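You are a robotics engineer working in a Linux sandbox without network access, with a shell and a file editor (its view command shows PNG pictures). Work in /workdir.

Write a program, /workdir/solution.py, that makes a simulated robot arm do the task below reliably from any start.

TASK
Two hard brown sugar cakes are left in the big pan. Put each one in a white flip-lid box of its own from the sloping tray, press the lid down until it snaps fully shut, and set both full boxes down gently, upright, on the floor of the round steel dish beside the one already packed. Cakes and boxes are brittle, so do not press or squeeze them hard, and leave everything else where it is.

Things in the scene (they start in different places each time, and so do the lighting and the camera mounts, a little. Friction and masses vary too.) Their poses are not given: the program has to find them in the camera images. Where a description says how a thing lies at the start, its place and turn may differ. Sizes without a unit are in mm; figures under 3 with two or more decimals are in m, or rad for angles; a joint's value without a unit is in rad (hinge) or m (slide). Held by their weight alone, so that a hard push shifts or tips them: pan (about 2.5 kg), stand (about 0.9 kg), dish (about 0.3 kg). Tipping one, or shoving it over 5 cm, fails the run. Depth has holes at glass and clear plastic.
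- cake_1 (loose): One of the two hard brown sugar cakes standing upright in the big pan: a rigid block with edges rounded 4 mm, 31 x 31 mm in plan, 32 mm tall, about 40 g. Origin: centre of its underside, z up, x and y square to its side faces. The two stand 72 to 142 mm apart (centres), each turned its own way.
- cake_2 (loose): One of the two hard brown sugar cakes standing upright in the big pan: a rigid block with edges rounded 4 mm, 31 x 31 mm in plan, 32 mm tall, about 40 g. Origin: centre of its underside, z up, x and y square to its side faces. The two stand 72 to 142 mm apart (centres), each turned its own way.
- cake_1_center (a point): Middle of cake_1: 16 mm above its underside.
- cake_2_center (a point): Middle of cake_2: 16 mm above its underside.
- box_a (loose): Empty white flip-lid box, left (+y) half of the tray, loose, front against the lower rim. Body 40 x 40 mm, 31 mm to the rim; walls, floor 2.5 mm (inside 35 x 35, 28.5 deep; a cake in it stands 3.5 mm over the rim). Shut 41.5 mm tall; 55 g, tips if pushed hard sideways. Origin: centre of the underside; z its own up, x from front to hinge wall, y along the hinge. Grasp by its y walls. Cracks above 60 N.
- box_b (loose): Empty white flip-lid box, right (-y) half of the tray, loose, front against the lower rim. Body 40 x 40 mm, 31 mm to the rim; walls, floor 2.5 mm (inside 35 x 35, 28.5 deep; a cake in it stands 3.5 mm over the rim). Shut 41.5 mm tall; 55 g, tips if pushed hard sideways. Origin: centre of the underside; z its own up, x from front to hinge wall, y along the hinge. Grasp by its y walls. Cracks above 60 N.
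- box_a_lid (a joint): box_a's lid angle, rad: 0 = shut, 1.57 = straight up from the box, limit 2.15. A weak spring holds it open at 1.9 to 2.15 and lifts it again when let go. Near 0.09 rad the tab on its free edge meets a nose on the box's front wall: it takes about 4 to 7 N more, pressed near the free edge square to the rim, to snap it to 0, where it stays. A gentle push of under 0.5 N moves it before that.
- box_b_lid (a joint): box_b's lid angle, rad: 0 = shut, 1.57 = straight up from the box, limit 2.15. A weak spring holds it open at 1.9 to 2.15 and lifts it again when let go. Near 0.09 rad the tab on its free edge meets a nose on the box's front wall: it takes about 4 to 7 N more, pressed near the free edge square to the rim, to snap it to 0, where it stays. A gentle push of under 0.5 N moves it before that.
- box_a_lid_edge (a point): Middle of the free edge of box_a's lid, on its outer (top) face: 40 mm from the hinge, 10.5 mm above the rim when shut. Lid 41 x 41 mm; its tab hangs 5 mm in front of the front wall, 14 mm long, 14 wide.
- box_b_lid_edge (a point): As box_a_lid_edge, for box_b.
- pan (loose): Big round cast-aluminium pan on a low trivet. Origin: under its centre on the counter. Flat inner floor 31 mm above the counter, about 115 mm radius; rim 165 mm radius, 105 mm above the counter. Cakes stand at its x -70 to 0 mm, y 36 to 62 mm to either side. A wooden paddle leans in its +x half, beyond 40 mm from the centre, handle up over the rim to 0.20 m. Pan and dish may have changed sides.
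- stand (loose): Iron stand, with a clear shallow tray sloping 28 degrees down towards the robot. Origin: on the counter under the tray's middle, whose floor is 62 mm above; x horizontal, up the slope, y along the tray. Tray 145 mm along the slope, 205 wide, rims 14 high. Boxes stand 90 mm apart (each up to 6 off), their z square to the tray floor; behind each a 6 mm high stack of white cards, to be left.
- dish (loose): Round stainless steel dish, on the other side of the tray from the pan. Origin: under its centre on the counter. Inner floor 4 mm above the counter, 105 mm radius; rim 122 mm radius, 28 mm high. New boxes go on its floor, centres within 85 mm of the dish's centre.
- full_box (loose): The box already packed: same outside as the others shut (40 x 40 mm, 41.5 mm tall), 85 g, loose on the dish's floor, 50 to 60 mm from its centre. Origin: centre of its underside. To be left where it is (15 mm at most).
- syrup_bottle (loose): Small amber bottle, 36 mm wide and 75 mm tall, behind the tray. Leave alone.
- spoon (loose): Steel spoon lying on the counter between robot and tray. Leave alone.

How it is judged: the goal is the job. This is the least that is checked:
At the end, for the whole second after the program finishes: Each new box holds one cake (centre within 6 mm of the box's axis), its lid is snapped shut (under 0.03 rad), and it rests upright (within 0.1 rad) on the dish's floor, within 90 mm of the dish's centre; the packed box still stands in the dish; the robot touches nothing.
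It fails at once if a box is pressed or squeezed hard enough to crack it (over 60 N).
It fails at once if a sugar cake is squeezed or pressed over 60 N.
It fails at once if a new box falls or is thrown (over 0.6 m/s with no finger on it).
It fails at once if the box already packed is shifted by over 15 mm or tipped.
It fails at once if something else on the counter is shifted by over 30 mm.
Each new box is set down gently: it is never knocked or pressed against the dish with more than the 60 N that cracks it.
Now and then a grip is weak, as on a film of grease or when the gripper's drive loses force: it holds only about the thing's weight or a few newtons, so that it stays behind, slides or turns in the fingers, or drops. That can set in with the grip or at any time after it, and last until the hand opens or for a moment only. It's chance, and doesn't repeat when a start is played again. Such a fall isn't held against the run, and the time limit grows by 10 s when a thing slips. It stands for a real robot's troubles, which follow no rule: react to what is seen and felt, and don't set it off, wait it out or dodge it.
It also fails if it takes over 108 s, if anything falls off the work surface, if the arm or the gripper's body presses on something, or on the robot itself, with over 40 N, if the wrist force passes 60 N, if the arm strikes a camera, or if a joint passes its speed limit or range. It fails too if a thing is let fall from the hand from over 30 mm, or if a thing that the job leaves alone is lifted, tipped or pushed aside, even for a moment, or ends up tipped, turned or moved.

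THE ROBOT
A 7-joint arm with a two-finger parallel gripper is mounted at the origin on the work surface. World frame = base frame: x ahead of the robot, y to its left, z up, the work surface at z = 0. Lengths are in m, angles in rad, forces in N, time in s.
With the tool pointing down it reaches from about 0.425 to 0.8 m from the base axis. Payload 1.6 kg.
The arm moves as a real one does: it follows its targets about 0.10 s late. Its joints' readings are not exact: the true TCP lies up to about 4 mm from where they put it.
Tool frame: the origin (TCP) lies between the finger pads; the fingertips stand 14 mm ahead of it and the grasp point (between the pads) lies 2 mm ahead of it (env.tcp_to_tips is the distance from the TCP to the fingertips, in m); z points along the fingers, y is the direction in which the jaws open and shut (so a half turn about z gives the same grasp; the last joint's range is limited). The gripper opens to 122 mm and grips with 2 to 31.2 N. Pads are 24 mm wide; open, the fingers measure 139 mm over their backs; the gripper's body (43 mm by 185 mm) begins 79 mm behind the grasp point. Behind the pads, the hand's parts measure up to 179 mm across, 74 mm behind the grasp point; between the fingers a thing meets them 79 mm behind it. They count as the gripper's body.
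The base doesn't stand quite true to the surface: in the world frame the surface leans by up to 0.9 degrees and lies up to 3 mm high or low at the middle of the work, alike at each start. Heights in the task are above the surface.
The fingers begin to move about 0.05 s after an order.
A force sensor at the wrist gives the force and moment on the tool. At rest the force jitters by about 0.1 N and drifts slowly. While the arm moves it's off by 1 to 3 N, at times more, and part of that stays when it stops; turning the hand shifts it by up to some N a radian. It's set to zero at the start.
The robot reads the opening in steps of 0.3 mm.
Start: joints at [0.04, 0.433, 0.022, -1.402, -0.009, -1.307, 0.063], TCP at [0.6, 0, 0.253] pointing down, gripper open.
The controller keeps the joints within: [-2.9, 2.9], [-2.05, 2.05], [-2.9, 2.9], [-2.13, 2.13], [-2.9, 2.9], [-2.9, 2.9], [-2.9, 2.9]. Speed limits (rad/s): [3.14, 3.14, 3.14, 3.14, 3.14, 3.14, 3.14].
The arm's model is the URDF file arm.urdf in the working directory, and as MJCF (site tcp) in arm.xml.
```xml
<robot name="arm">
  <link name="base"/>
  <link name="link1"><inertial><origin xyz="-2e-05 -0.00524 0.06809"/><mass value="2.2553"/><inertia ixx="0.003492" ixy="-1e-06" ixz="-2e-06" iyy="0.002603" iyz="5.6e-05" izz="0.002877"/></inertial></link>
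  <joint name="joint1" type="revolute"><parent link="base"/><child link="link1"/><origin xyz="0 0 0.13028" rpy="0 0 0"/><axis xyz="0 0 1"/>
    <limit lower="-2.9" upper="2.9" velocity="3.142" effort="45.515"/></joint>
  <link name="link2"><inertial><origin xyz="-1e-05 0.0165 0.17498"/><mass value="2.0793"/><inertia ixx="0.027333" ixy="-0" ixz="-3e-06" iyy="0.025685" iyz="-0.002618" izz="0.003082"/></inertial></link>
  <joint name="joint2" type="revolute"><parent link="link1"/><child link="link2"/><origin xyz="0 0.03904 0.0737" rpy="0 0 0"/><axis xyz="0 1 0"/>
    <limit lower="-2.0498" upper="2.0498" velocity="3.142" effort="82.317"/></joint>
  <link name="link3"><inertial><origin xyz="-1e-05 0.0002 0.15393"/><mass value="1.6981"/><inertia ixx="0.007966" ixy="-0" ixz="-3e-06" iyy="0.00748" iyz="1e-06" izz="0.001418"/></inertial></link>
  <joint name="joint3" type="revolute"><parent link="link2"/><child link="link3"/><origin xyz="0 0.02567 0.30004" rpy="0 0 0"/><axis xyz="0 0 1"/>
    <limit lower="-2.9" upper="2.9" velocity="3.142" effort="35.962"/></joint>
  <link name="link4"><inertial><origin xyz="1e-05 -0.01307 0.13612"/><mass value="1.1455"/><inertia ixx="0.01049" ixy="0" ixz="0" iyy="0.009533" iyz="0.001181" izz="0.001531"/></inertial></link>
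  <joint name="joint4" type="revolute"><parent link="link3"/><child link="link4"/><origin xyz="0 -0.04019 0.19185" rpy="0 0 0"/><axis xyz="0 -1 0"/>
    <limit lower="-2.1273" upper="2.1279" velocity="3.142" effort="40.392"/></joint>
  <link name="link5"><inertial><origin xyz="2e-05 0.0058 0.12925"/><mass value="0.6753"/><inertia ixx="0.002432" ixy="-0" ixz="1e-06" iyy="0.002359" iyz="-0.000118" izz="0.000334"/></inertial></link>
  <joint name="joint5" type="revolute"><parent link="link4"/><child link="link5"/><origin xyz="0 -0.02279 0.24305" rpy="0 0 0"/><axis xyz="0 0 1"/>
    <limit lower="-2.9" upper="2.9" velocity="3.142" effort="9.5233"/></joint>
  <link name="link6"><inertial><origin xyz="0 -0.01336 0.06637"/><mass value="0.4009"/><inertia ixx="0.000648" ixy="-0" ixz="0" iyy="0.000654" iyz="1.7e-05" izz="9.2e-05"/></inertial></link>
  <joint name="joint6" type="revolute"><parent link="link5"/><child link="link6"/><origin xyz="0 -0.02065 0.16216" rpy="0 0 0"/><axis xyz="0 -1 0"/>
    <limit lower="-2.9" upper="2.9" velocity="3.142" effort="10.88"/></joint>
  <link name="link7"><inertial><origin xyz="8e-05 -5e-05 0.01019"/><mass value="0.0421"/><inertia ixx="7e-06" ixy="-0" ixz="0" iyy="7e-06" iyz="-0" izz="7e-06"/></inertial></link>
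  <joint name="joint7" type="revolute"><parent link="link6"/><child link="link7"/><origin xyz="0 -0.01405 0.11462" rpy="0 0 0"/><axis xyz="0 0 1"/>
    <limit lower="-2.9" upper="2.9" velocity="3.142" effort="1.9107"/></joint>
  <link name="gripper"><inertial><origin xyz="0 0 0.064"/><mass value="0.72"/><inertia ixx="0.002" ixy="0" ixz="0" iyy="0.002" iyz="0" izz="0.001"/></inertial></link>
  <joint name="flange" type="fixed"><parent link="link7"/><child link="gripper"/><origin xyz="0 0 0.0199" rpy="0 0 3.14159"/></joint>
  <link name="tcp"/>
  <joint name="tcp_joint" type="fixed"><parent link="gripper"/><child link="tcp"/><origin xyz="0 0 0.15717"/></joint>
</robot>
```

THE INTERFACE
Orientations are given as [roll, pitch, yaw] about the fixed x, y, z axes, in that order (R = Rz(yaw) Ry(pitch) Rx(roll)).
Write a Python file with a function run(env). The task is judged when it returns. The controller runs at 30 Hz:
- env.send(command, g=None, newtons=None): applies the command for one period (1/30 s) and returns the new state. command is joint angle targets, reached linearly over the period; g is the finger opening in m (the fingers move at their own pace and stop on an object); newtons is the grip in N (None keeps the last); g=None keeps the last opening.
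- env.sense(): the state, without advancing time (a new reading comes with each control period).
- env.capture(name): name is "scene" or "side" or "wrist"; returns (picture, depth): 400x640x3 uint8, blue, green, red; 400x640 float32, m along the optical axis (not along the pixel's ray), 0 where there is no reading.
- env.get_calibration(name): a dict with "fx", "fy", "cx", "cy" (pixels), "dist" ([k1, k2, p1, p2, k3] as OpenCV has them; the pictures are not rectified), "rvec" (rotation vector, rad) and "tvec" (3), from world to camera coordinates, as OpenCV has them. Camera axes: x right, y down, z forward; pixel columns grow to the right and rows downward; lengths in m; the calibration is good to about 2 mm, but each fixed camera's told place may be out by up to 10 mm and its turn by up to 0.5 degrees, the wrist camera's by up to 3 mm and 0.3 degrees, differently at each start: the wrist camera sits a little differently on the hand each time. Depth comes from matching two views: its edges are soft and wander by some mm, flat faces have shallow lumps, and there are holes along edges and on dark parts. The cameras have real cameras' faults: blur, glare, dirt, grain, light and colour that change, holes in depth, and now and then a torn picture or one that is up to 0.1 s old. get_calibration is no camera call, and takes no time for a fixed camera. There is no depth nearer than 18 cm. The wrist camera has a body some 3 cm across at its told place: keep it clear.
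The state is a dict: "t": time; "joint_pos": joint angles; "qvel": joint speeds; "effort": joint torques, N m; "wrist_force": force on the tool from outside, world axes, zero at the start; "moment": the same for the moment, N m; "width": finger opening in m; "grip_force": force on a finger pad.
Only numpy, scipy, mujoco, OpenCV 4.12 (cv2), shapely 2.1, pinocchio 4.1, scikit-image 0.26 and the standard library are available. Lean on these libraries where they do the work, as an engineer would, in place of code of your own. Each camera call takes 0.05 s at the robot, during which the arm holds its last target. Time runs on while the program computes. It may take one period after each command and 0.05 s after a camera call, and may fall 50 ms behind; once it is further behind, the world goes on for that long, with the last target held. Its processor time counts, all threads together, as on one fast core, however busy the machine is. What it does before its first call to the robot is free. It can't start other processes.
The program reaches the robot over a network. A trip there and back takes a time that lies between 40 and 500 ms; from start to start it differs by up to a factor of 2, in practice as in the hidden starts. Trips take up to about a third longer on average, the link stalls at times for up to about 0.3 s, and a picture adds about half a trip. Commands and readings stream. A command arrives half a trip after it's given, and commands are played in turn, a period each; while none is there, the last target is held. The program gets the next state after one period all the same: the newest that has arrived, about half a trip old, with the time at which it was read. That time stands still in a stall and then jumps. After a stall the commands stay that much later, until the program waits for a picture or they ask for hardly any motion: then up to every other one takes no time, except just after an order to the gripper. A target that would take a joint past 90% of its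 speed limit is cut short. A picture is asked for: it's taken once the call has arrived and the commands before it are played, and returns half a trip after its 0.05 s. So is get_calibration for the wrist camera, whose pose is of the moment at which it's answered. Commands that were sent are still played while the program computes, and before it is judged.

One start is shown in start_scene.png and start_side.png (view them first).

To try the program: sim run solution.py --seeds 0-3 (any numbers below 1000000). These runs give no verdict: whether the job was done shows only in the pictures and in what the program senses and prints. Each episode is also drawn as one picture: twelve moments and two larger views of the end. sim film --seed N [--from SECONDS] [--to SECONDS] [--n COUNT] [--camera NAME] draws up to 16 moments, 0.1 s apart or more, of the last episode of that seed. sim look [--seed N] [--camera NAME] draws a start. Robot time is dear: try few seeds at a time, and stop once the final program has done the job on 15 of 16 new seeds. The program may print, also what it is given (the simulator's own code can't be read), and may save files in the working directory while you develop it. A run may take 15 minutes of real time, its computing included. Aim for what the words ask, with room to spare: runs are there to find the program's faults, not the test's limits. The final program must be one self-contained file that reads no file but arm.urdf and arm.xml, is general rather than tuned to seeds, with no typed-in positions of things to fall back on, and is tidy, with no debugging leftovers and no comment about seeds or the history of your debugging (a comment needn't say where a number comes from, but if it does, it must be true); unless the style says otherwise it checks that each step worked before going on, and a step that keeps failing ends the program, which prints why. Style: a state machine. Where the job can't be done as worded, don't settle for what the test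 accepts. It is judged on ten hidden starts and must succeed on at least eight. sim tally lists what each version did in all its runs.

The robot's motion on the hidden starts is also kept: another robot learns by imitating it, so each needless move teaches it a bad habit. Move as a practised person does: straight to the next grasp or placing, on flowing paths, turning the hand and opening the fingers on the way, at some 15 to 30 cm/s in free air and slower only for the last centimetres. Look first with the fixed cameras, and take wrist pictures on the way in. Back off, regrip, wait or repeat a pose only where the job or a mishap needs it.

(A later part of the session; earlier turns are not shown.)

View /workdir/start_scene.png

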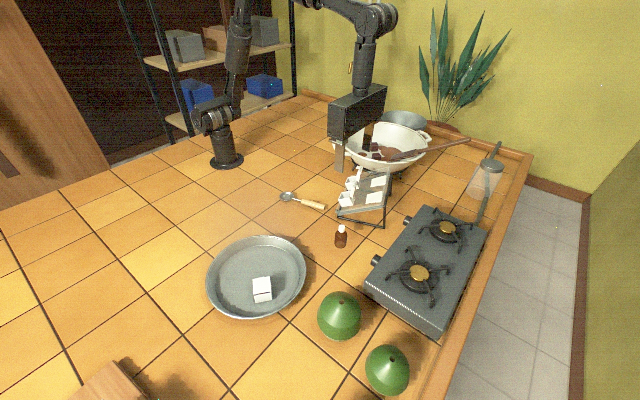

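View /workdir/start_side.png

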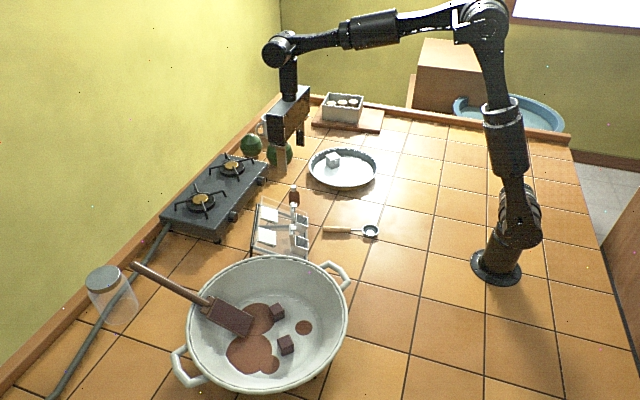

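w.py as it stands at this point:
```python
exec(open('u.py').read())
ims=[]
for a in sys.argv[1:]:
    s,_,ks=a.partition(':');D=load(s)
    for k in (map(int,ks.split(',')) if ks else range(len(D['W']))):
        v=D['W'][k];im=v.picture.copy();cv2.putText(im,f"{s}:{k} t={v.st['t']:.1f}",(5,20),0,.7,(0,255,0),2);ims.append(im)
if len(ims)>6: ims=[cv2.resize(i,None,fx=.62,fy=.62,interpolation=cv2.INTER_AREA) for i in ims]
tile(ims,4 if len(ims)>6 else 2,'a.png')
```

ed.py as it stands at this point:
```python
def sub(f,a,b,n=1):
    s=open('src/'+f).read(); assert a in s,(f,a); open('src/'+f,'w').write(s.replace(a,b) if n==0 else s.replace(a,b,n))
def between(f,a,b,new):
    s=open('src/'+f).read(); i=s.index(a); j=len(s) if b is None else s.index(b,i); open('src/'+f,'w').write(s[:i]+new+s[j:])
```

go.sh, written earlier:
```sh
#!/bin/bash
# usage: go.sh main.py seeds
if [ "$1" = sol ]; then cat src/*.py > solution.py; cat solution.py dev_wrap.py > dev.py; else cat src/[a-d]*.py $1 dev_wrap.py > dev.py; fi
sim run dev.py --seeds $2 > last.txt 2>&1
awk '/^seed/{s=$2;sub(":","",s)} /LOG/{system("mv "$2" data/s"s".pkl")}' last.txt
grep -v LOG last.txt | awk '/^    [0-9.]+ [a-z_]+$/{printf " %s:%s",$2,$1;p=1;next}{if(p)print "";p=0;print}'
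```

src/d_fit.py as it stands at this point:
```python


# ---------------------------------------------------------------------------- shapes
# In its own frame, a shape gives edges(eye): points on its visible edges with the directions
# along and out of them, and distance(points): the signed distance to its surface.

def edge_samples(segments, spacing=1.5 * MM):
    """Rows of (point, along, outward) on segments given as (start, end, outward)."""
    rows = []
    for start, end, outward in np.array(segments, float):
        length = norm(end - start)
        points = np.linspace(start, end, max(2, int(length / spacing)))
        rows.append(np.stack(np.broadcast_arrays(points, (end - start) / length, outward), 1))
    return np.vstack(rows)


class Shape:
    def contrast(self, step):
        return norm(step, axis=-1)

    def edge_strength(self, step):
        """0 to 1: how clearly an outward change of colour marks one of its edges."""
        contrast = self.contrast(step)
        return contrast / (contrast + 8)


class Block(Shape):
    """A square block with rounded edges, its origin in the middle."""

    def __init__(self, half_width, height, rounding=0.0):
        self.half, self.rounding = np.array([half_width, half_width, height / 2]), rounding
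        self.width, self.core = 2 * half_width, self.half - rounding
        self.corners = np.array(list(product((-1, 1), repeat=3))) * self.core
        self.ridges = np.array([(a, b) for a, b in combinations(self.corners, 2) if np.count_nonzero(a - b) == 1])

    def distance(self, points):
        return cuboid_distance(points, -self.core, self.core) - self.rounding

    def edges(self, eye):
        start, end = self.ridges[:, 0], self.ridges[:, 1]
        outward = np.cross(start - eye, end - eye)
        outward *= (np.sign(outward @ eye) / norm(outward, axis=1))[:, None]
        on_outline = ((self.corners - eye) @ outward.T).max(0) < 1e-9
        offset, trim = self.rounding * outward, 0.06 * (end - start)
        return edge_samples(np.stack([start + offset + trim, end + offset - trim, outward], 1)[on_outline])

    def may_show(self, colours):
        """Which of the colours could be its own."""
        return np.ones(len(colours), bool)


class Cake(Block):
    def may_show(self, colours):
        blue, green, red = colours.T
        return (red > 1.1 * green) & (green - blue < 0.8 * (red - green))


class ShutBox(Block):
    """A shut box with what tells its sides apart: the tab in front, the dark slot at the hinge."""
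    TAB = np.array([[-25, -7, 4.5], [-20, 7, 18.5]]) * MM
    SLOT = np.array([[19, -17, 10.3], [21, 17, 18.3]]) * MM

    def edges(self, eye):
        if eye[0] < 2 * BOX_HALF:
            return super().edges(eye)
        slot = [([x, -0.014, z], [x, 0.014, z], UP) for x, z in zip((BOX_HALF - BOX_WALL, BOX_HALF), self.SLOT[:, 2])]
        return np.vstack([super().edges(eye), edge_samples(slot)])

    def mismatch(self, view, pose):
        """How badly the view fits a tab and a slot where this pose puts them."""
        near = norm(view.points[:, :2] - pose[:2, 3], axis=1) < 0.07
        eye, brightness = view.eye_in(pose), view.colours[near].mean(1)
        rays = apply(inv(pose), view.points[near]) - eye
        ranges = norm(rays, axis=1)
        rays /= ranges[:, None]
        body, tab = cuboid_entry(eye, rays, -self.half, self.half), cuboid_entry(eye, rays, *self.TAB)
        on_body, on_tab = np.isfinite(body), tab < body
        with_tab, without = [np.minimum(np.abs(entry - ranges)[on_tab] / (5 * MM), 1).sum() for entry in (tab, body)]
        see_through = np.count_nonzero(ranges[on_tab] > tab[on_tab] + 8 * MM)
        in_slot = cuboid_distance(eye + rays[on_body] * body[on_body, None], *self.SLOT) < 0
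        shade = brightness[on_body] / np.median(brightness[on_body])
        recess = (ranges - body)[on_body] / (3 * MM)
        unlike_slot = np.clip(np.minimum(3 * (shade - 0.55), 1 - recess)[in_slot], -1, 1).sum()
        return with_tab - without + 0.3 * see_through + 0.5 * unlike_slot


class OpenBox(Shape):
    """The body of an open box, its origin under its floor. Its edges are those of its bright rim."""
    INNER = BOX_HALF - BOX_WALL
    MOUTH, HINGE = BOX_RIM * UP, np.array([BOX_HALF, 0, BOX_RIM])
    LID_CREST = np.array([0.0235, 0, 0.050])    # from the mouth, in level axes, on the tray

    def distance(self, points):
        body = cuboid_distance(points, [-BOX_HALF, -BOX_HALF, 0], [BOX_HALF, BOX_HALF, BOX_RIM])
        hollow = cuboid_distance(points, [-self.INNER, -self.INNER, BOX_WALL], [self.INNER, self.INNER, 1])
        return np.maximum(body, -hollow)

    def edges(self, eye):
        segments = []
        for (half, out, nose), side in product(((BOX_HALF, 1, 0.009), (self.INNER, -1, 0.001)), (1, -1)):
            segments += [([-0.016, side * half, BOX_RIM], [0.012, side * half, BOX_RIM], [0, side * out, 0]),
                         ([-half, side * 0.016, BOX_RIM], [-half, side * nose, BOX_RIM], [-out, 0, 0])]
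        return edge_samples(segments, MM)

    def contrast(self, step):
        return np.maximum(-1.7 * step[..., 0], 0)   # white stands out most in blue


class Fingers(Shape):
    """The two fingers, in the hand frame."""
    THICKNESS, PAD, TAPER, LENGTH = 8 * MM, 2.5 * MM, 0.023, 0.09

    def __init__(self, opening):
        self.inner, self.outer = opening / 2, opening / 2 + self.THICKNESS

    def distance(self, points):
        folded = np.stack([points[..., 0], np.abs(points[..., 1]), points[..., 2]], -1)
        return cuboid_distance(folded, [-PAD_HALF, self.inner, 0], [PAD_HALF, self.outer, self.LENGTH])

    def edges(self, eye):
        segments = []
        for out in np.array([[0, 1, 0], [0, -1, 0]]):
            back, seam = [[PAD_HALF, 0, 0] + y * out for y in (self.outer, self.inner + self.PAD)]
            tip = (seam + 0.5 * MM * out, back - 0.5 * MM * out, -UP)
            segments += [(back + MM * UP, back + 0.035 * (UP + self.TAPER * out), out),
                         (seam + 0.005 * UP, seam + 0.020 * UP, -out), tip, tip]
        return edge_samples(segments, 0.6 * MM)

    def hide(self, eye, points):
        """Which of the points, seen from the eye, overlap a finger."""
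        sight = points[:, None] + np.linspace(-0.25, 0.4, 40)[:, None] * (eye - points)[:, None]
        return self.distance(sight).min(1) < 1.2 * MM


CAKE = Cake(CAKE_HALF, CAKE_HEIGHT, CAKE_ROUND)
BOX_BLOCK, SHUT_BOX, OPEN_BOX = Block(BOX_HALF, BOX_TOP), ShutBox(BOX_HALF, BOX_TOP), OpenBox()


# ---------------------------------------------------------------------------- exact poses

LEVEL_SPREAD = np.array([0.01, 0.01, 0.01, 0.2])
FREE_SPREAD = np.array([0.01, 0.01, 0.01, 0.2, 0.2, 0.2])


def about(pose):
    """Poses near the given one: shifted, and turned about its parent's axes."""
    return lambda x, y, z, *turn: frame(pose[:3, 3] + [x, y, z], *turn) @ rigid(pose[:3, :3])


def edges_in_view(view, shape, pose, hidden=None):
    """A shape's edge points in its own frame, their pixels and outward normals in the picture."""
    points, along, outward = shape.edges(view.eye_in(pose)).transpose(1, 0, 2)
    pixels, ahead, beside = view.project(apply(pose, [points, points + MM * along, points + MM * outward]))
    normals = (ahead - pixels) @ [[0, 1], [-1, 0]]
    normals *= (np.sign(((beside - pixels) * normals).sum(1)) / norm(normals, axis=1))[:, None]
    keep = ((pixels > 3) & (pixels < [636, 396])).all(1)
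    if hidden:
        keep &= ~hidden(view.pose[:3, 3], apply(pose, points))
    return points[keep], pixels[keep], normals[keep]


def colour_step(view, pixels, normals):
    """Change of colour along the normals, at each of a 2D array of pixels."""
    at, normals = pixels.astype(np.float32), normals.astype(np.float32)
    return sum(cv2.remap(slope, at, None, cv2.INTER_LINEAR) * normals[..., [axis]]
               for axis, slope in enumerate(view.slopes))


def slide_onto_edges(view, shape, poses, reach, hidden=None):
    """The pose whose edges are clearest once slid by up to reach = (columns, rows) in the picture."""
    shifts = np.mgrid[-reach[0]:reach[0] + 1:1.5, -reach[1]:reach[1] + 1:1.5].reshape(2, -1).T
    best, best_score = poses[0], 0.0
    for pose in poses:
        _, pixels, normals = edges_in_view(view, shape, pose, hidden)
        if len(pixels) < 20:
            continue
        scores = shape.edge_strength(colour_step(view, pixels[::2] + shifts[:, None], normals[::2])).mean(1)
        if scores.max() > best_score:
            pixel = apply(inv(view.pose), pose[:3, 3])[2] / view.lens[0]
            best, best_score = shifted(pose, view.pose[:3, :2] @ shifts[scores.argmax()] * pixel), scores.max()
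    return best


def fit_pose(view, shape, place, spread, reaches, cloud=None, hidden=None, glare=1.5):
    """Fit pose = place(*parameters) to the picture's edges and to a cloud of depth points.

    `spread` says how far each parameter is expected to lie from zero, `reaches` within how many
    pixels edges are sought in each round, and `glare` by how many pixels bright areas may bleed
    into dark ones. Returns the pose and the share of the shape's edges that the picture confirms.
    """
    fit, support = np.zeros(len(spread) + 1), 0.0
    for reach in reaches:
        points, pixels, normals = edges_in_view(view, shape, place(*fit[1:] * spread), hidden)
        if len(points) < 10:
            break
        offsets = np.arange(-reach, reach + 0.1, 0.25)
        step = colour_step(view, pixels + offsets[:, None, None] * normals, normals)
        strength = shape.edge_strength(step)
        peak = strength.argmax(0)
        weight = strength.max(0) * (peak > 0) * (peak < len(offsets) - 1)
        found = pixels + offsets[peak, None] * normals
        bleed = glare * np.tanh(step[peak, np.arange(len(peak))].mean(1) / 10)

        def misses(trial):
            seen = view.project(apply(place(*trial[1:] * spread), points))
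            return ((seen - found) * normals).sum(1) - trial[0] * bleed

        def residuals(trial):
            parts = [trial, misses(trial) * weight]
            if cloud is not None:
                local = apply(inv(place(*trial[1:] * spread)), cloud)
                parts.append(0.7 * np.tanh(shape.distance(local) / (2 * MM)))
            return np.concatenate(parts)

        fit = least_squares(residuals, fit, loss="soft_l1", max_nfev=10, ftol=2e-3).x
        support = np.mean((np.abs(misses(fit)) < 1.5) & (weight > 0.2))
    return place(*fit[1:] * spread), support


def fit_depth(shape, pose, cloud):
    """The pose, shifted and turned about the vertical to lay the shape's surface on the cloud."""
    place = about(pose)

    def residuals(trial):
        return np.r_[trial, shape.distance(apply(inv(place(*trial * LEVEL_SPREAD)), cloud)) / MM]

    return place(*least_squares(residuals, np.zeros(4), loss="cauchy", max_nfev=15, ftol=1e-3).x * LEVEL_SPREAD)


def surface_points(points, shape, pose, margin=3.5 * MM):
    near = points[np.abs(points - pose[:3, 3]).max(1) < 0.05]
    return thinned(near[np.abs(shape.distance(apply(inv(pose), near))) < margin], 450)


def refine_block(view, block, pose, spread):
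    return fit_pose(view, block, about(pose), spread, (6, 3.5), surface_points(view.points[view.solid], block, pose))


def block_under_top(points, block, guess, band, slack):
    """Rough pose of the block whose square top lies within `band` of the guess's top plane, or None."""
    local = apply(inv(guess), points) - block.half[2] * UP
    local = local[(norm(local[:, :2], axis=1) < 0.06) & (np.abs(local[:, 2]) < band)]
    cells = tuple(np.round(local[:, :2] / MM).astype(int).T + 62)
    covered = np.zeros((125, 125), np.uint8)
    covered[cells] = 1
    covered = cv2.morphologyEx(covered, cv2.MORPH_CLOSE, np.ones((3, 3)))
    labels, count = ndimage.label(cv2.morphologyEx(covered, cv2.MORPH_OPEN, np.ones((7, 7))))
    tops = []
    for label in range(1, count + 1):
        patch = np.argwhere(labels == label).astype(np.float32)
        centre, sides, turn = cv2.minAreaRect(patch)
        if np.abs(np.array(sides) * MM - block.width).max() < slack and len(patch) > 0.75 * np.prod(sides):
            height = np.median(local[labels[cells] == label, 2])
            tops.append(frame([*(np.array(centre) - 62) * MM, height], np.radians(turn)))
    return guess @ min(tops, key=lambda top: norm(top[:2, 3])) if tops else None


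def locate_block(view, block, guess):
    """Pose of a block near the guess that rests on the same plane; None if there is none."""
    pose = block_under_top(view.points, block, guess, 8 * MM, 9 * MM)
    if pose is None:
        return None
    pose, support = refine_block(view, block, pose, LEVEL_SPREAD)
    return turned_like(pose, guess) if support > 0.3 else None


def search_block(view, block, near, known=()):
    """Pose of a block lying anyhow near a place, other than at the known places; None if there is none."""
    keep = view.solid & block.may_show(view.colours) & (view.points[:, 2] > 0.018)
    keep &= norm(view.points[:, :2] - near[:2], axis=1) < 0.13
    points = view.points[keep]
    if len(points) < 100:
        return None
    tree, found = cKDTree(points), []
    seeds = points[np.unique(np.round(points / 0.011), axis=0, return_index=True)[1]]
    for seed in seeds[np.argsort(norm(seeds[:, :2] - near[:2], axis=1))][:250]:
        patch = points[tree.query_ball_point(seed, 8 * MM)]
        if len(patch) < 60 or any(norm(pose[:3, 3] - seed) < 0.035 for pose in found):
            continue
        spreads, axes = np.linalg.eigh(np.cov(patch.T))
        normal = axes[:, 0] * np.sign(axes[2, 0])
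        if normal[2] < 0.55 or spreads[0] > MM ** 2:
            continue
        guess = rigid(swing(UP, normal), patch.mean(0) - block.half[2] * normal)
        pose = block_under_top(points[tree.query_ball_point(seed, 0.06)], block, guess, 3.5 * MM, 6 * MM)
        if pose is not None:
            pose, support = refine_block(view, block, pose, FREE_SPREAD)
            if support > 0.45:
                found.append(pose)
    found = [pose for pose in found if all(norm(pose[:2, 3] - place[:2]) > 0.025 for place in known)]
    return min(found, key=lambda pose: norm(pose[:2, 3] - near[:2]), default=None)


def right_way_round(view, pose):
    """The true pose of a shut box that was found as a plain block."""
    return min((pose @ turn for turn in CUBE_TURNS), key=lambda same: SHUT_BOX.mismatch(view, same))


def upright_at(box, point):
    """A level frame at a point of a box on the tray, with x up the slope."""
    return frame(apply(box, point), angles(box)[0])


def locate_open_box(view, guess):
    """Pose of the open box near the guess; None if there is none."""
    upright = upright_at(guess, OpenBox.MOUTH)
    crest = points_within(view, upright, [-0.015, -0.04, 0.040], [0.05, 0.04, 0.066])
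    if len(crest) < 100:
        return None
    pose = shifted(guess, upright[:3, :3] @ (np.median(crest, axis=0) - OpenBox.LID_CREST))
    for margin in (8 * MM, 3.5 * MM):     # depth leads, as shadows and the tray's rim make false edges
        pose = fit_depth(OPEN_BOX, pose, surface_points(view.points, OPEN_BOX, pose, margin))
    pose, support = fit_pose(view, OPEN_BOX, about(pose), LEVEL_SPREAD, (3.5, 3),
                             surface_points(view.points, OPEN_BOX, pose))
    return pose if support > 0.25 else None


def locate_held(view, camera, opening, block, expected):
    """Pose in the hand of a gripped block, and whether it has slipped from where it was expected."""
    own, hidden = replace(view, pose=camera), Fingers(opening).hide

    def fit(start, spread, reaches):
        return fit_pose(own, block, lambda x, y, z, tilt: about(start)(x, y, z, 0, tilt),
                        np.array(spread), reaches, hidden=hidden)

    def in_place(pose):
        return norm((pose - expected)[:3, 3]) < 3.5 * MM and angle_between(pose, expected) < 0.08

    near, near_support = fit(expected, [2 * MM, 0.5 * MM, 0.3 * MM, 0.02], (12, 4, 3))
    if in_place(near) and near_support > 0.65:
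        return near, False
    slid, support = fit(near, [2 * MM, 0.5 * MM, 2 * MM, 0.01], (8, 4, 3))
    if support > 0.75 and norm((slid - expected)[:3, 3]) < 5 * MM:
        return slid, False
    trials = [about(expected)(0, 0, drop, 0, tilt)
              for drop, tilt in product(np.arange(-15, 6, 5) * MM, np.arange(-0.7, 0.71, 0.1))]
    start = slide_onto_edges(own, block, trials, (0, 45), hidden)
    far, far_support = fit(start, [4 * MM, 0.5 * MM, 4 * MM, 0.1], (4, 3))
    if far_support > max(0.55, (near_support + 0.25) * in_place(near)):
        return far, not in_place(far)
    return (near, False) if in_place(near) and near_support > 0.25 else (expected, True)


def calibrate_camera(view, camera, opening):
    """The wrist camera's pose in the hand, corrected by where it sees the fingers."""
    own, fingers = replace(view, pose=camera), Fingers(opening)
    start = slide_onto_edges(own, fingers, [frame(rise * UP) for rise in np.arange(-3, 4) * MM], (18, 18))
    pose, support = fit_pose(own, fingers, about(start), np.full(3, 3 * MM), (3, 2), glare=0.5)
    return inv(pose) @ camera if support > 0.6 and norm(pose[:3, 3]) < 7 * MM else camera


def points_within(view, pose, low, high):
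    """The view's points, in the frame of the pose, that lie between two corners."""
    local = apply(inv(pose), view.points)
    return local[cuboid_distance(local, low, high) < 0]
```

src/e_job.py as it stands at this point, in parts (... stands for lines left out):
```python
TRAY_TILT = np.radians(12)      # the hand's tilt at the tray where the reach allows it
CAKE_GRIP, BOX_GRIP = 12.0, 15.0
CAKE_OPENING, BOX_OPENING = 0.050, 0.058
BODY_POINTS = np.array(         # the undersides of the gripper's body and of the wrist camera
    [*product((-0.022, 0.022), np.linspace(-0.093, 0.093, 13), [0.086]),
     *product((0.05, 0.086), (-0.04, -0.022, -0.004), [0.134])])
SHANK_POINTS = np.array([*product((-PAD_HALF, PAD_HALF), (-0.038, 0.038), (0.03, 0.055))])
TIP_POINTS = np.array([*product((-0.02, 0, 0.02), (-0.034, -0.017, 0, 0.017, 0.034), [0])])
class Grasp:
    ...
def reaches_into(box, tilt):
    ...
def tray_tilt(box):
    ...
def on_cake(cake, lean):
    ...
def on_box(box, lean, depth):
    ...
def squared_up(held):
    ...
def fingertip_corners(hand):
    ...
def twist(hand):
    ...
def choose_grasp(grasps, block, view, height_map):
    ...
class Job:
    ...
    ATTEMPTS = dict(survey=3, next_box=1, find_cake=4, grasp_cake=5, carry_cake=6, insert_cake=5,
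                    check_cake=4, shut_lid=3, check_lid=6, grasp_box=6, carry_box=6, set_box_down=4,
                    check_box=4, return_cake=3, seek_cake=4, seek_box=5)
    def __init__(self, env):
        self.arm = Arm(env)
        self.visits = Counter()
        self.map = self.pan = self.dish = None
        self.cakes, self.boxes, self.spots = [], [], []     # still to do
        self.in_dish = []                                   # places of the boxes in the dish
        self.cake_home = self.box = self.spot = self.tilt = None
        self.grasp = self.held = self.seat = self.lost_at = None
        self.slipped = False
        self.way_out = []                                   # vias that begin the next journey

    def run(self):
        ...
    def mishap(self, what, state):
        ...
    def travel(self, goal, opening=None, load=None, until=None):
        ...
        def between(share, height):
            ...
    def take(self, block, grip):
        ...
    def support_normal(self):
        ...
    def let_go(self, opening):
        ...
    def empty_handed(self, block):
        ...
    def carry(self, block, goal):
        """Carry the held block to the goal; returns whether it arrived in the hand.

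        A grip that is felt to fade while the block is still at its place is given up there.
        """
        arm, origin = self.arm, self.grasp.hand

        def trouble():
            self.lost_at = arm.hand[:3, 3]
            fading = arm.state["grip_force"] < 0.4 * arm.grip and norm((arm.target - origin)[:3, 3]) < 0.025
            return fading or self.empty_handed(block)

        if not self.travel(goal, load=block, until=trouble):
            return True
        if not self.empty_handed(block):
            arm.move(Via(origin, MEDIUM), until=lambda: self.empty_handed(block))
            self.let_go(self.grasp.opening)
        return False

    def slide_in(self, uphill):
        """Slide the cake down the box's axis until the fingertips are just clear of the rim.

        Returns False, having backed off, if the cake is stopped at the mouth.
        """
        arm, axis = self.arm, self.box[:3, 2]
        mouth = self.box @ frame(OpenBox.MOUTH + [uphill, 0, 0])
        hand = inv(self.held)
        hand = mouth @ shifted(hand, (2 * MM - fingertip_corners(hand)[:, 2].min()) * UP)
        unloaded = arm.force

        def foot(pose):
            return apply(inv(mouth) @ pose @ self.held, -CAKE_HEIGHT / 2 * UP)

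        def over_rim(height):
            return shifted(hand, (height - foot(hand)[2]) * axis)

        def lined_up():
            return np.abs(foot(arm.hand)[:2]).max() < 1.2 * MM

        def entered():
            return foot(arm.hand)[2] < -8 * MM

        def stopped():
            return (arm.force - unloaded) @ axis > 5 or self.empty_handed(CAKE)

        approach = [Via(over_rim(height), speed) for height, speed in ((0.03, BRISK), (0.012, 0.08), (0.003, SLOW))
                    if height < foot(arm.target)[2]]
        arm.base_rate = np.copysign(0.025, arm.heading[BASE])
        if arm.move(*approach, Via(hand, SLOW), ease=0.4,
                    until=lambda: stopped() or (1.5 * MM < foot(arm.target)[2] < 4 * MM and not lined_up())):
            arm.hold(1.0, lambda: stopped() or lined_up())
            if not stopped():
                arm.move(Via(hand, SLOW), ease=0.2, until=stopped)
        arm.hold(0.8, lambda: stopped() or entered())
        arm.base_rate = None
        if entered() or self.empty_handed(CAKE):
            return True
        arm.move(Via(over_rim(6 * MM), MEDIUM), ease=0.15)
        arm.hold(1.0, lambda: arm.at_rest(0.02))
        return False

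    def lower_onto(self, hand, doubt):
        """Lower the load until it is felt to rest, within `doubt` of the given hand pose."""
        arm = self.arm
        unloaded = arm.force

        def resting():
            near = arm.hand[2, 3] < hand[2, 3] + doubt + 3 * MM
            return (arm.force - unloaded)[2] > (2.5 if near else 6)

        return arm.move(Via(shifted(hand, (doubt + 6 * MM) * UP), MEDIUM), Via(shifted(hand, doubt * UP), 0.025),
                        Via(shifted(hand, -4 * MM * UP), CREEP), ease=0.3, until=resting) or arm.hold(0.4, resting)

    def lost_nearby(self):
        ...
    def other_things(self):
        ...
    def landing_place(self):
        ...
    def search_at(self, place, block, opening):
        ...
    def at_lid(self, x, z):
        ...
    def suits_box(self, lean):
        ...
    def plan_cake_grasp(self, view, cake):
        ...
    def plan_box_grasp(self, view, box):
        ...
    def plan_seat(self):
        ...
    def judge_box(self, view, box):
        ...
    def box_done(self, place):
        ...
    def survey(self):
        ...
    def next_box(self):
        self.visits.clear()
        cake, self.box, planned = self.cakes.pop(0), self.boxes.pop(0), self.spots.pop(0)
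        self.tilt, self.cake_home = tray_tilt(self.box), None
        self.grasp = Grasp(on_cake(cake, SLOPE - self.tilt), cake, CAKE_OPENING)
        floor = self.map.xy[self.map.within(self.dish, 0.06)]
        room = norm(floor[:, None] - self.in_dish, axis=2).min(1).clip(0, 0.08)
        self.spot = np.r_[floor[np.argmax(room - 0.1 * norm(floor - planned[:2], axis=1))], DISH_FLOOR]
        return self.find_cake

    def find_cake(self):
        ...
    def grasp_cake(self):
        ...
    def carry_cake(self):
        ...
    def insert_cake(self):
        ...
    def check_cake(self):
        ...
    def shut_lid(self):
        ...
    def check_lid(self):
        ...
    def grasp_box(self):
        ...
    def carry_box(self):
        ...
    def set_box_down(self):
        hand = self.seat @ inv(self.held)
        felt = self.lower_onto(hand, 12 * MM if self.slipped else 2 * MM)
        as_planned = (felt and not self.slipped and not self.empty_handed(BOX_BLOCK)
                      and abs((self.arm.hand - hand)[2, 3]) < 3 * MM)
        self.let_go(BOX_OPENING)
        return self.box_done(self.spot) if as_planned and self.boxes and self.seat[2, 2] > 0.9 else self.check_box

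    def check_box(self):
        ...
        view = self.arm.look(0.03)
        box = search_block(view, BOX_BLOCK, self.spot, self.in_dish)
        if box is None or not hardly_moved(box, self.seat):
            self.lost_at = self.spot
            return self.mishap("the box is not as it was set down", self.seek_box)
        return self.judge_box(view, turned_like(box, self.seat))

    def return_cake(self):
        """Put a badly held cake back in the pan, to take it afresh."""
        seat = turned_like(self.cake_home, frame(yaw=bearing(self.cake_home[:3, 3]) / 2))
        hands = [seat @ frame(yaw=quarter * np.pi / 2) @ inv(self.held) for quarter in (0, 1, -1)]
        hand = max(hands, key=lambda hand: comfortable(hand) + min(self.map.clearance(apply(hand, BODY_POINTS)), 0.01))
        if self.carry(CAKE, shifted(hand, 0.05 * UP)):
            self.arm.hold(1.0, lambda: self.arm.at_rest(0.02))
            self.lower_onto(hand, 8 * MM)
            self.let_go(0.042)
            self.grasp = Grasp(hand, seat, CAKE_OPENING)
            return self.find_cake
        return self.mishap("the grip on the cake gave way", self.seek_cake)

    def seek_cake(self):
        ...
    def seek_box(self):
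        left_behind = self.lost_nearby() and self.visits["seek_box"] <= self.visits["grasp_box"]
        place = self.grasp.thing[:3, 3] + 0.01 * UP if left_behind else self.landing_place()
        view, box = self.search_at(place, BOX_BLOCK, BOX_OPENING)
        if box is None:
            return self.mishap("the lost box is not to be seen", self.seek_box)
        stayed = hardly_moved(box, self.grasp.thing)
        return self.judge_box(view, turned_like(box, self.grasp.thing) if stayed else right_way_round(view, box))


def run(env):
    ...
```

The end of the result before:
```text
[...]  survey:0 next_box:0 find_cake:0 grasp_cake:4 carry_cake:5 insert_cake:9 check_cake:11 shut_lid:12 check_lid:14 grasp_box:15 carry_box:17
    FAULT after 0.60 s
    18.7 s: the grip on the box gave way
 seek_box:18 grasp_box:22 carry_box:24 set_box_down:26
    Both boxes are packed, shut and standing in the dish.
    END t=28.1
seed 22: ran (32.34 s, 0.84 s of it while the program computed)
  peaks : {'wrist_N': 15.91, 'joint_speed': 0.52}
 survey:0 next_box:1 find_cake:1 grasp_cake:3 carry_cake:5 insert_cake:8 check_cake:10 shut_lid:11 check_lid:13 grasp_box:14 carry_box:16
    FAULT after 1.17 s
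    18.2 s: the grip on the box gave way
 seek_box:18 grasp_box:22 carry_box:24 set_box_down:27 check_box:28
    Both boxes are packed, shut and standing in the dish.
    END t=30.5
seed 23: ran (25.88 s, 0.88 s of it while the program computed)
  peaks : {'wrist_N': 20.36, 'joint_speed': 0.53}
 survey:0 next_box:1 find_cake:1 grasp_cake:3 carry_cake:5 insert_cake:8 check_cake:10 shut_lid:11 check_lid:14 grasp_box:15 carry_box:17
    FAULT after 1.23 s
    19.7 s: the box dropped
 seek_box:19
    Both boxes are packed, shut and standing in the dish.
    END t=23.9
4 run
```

```bash
cd /workdir; python w.py 20:4,5 21:4,5 22:4,6 23:4,5; sim film --seed 20 --from 17.2 --to 19 --n 8 --camera side; grep drawn last.txt
```

View /workdir/pics/a.png

```text
picture: /workdir/pics/part_1_20.png
seed 20 drawn, picture: /workdir/pics/film_48_20.png
seed 21 drawn, picture: /workdir/pics/film_48_21.png
seed 22 drawn, picture: /workdir/pics/film_48_22.png
seed 23 drawn, picture: /workdir/pics/film_48_23.png
```

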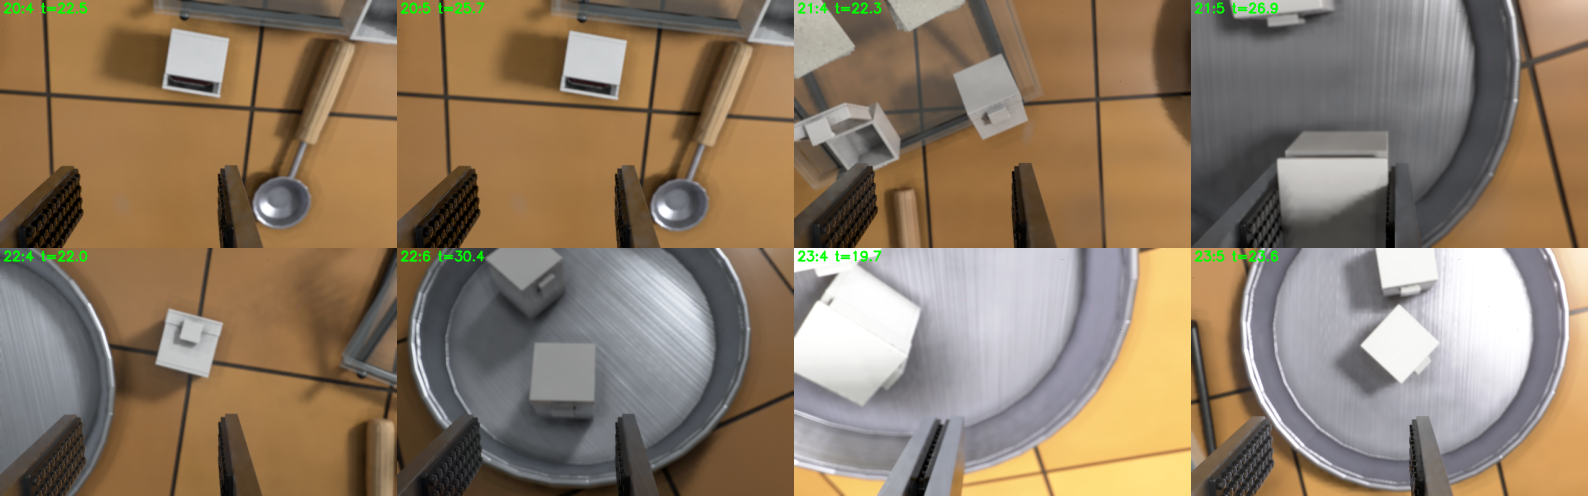

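```bash
cd /workdir; python - <<'E'
from ed import *
sub('d_fit.py','def block_under_top(points, block, guess, band, slack):','def block_under_top(points, block, guess, band):')
sub('d_fit.py','''        if np.abs(np.array(sides) * MM - block.width).max() < slack and len(patch) > 0.75 * np.prod(sides):''','''        short, long = np.sort(sides) * MM - block.width     # a box's slot shortens one side
        if short > -14 * MM and abs(long) < 8 * MM and len(patch) > 0.65 * np.prod(sides):''')
sub('d_fit.py','guess, 8 * MM, 9 * MM)','guess, 8 * MM)')
sub('d_fit.py','''guess, 3.5 * MM, 6 * MM)
        if pose is not None:
            pose, support = refine_block(view, block, pose, FREE_SPREAD)
            if support > 0.45:
                found.append(pose)''','''guess, 3.5 * MM)
        if pose is None or any(hardly_moved(pose, other) for other in tried):
            continue
        tried.append(pose)
        starts = pose, slide_onto_edges(view, block, [pose], (12, 12))
        pose, support = max((refine_block(view, block, start, FREE_SPREAD) for start in starts), key=lambda fit: fit[1])
        if support > 0.4:
            found.append(pose)''')
sub('d_fit.py','tree, found = cKDTree(points), []','tree, tried, found = cKDTree(points), [], []')
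sub('e_job.py','''            arm.move(Via(origin, MEDIUM), until=lambda: self.empty_handed(block))''','''            unloaded = arm.force
            arm.move(Via(origin, SLOW), until=lambda: self.empty_handed(block) or (arm.force - unloaded)[2] > 5)''')
between('e_job.py','        as_planned = ','    def return_cake','''        as_planned = (felt and not self.slipped and not self.tumbled and not self.empty_handed(BOX_BLOCK)
                      and abs((self.arm.hand - hand)[2, 3]) < 3 * MM)
        self.let_go(BOX_OPENING)
        return self.box_done(self.spot) if as_planned and self.boxes else self.check_box

    def check_box(self):
        """Look back at the box while leaving it; one that has tumbled needs a look from straight above."""
        if self.tumbled:
            view, box = self.search_at(self.spot + BOX_TOP * UP, BOX_BLOCK, BOX_OPENING)
        else:
            self.travel(self.arm.target @ frame(0.11 * UP))
            view = self.arm.look(0.03)
            box = locate_block(view, BOX_BLOCK, self.seat)
        if box is None or not hardly_moved(box, self.seat):
            self.lost_at = self.spot
            return self.mishap("the box is not as it was set down", self.seek_box)
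        return self.judge_box(view, right_way_round(view, box) if self.tumbled else box)

''')
sub('e_job.py','''        stayed = hardly_moved(box, self.grasp.thing)
        return self.judge_box(view, turned_like(box, self.grasp.thing) if stayed else right_way_round(view, box))
''','''        self.tumbled = self.tumbled or not hardly_moved(box, self.grasp.thing)
        return self.judge_box(view, right_way_round(view, box) if self.tumbled else turned_like(box, self.grasp.thing))
''')
sub('e_job.py','self.slipped = False','self.slipped = self.tumbled = False                 # what has happened to the box')
sub('e_job.py','self.tilt, self.cake_home = tray_tilt(self.box), None','self.tilt, self.cake_home, self.tumbled = tray_tilt(self.box), None, False')
E
cat > t18.py <<'E'
exec(open('u.py').read())
for s in sys.argv[1:]:
  D=load(s)
  for n in N(D,'seek_box')[:2]:
    v=pic(D,n);b=search_block(v,BOX_BLOCK,apply(v.pose,[0,0,.26]))
    print(s,None if b is None else (ps(right_way_round(v,b)),np.sort([SHUT_BOX.mismatch(v,b@T) for T in CUBE_TURNS])[:4],norm(b[:3,3]-apply(n[3]['box'],[0,0,.02]))))
E
python t18.py 20 21 22 23; ./go.sh sol 24-29 "('carry_cake',0.7,2.2,12)"
```

```text
20 ('[389.24  53.32  20.52] [-12.44  77.82   6.13]', array([-165.38,   -0.29,    0.66,   11.48]), np.float64(0.07146637129296558))
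20 ('[389.1   53.62  20.54] [-8.77 77.49  2.45]', array([-154.63,    0.7 ,    2.23,    8.01]), np.float64(0.07169547827255458))
21 ('[523.33 -69.41  60.79] [ 18.76 -33.24  -0.28]', array([-104.75,   -1.96,   -1.72,   -0.5 ]), np.float64(0.01920708111404019))
22 ('[528.87 173.44  17.89] [-18.82 -87.46 -12.65]', array([-152.09,   -2.26,    0.98,    3.61]), np.float64(0.18568544289654376))
23 ('[ 522.85 -277.99   23.07] [32.93  0.3  -0.49]', array([-27.03,   0.  ,   4.3 ,   5.53]), np.float64(0.22574105451940374))
seed 24: ran (39.38 s, 0.71 s of it while the program computed)
  peaks : {'wrist_N': 19.41, 'joint_speed': 0.54}
 survey:0 next_box:1 find_cake:1 grasp_cake:3 carry_cake:5
    FAULT after 1.90 s
    8.3 s: the cake dropped
 seek_cake:8 find_cake:11 grasp_cake:12 carry_cake:14
    14.2 s: this grip cannot put the cake in the box
 return_cake:14 find_cake:18 grasp_cake:20 carry_cake:21 insert_cake:24 check_cake:26 shut_lid:27 check_lid:30 grasp_box:31 carry_box:32 set_box_down:35
    Both boxes are packed, shut and standing in the dish.
    END t=37.5
seed 25: ran (12.67 s, 0.62 s of it while the program computed)
  peaks : {'wrist_N': 1.6, 'joint_speed': 0.19}
 survey:0 next_box:1 find_cake:1 grasp_cake:3 carry_cake:4
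    FAULT after 1.77 s
    7.9 s: the cake dropped
 seek_cake:7
    Stopped: the cake lies where the hand cannot get at it.
    END t=10.8
seed 26: ran (30.51 s, 0.68 s of it while the program computed)
  peaks : {'wrist_N': 14.13, 'joint_speed': 0.32}
 survey:0 next_box:1 find_cake:1 grasp_cake:3 carry_cake:4
    FAULT after 1.93 s
    7.6 s: the cake dropped
 seek_cake:7 find_cake:10 grasp_cake:13 carry_cake:14 insert_cake:17 check_cake:18 shut_lid:19 check_lid:22 grasp_box:23 carry_box:24 set_box_down:27
    Both boxes are packed, shut and standing in the dish.
    END t=28.6
seed 27: ran (32.79 s, 0.71 s of it while the program computed)
  peaks : {'wrist_N': 17.83, 'joint_speed': 0.46}
 survey:0 next_box:1 find_cake:1 grasp_cake:3 carry_cake:5
    FAULT after 1.20 s
    7.4 s: the grip on the cake gave way
 seek_cake:7 find_cake:10 grasp_cake:13 carry_cake:14 insert_cake:17 check_cake:19 shut_lid:20 check_lid:23 grasp_box:24 carry_box:25 set_box_down:28
    Both boxes are packed, shut and standing in the dish.
    END t=30.8
seed 28: ran (21.23 s, 0.84 s of it while the program computed)
  peaks : {'wrist_N': 2.06, 'joint_speed': 0.29}
 survey:0 next_box:1 find_cake:1 grasp_cake:3 carry_cake:5
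    FAULT after 1.17 s
    7.0 s: the grip on the cake gave way
 seek_cake:7
    10.5 s: the lost cake is not to be seen
 seek_cake:10
    13.4 s: the lost cake is not to be seen
 seek_cake:13
    16.3 s: the lost cake is not to be seen
 seek_cake:16
    19.2 s: the lost cake is not to be seen
    Stopped: step seek_cake keeps failing.
    END t=19.3
seed 29: ran (26.92 s, 0.56 s of it while the program computed)
  peaks : {'wrist_N': 14.76, 'joint_speed': 0.27}
 survey:0 next_box:1 find_cake:1 grasp_cake:3 carry_cake:5
    FAULT after 1.80 s
    6.0 s: the grip on the cake gave way
 find_cake:6 grasp_cake:7 carry_cake:9 insert_cake:12 check_cake:14 shut_lid:15 check_lid:17 grasp_box:19 carry_box:20 set_box_down:23
    Both boxes are packed, shut and standing in the dish.
    END t=25.0
6 run
```

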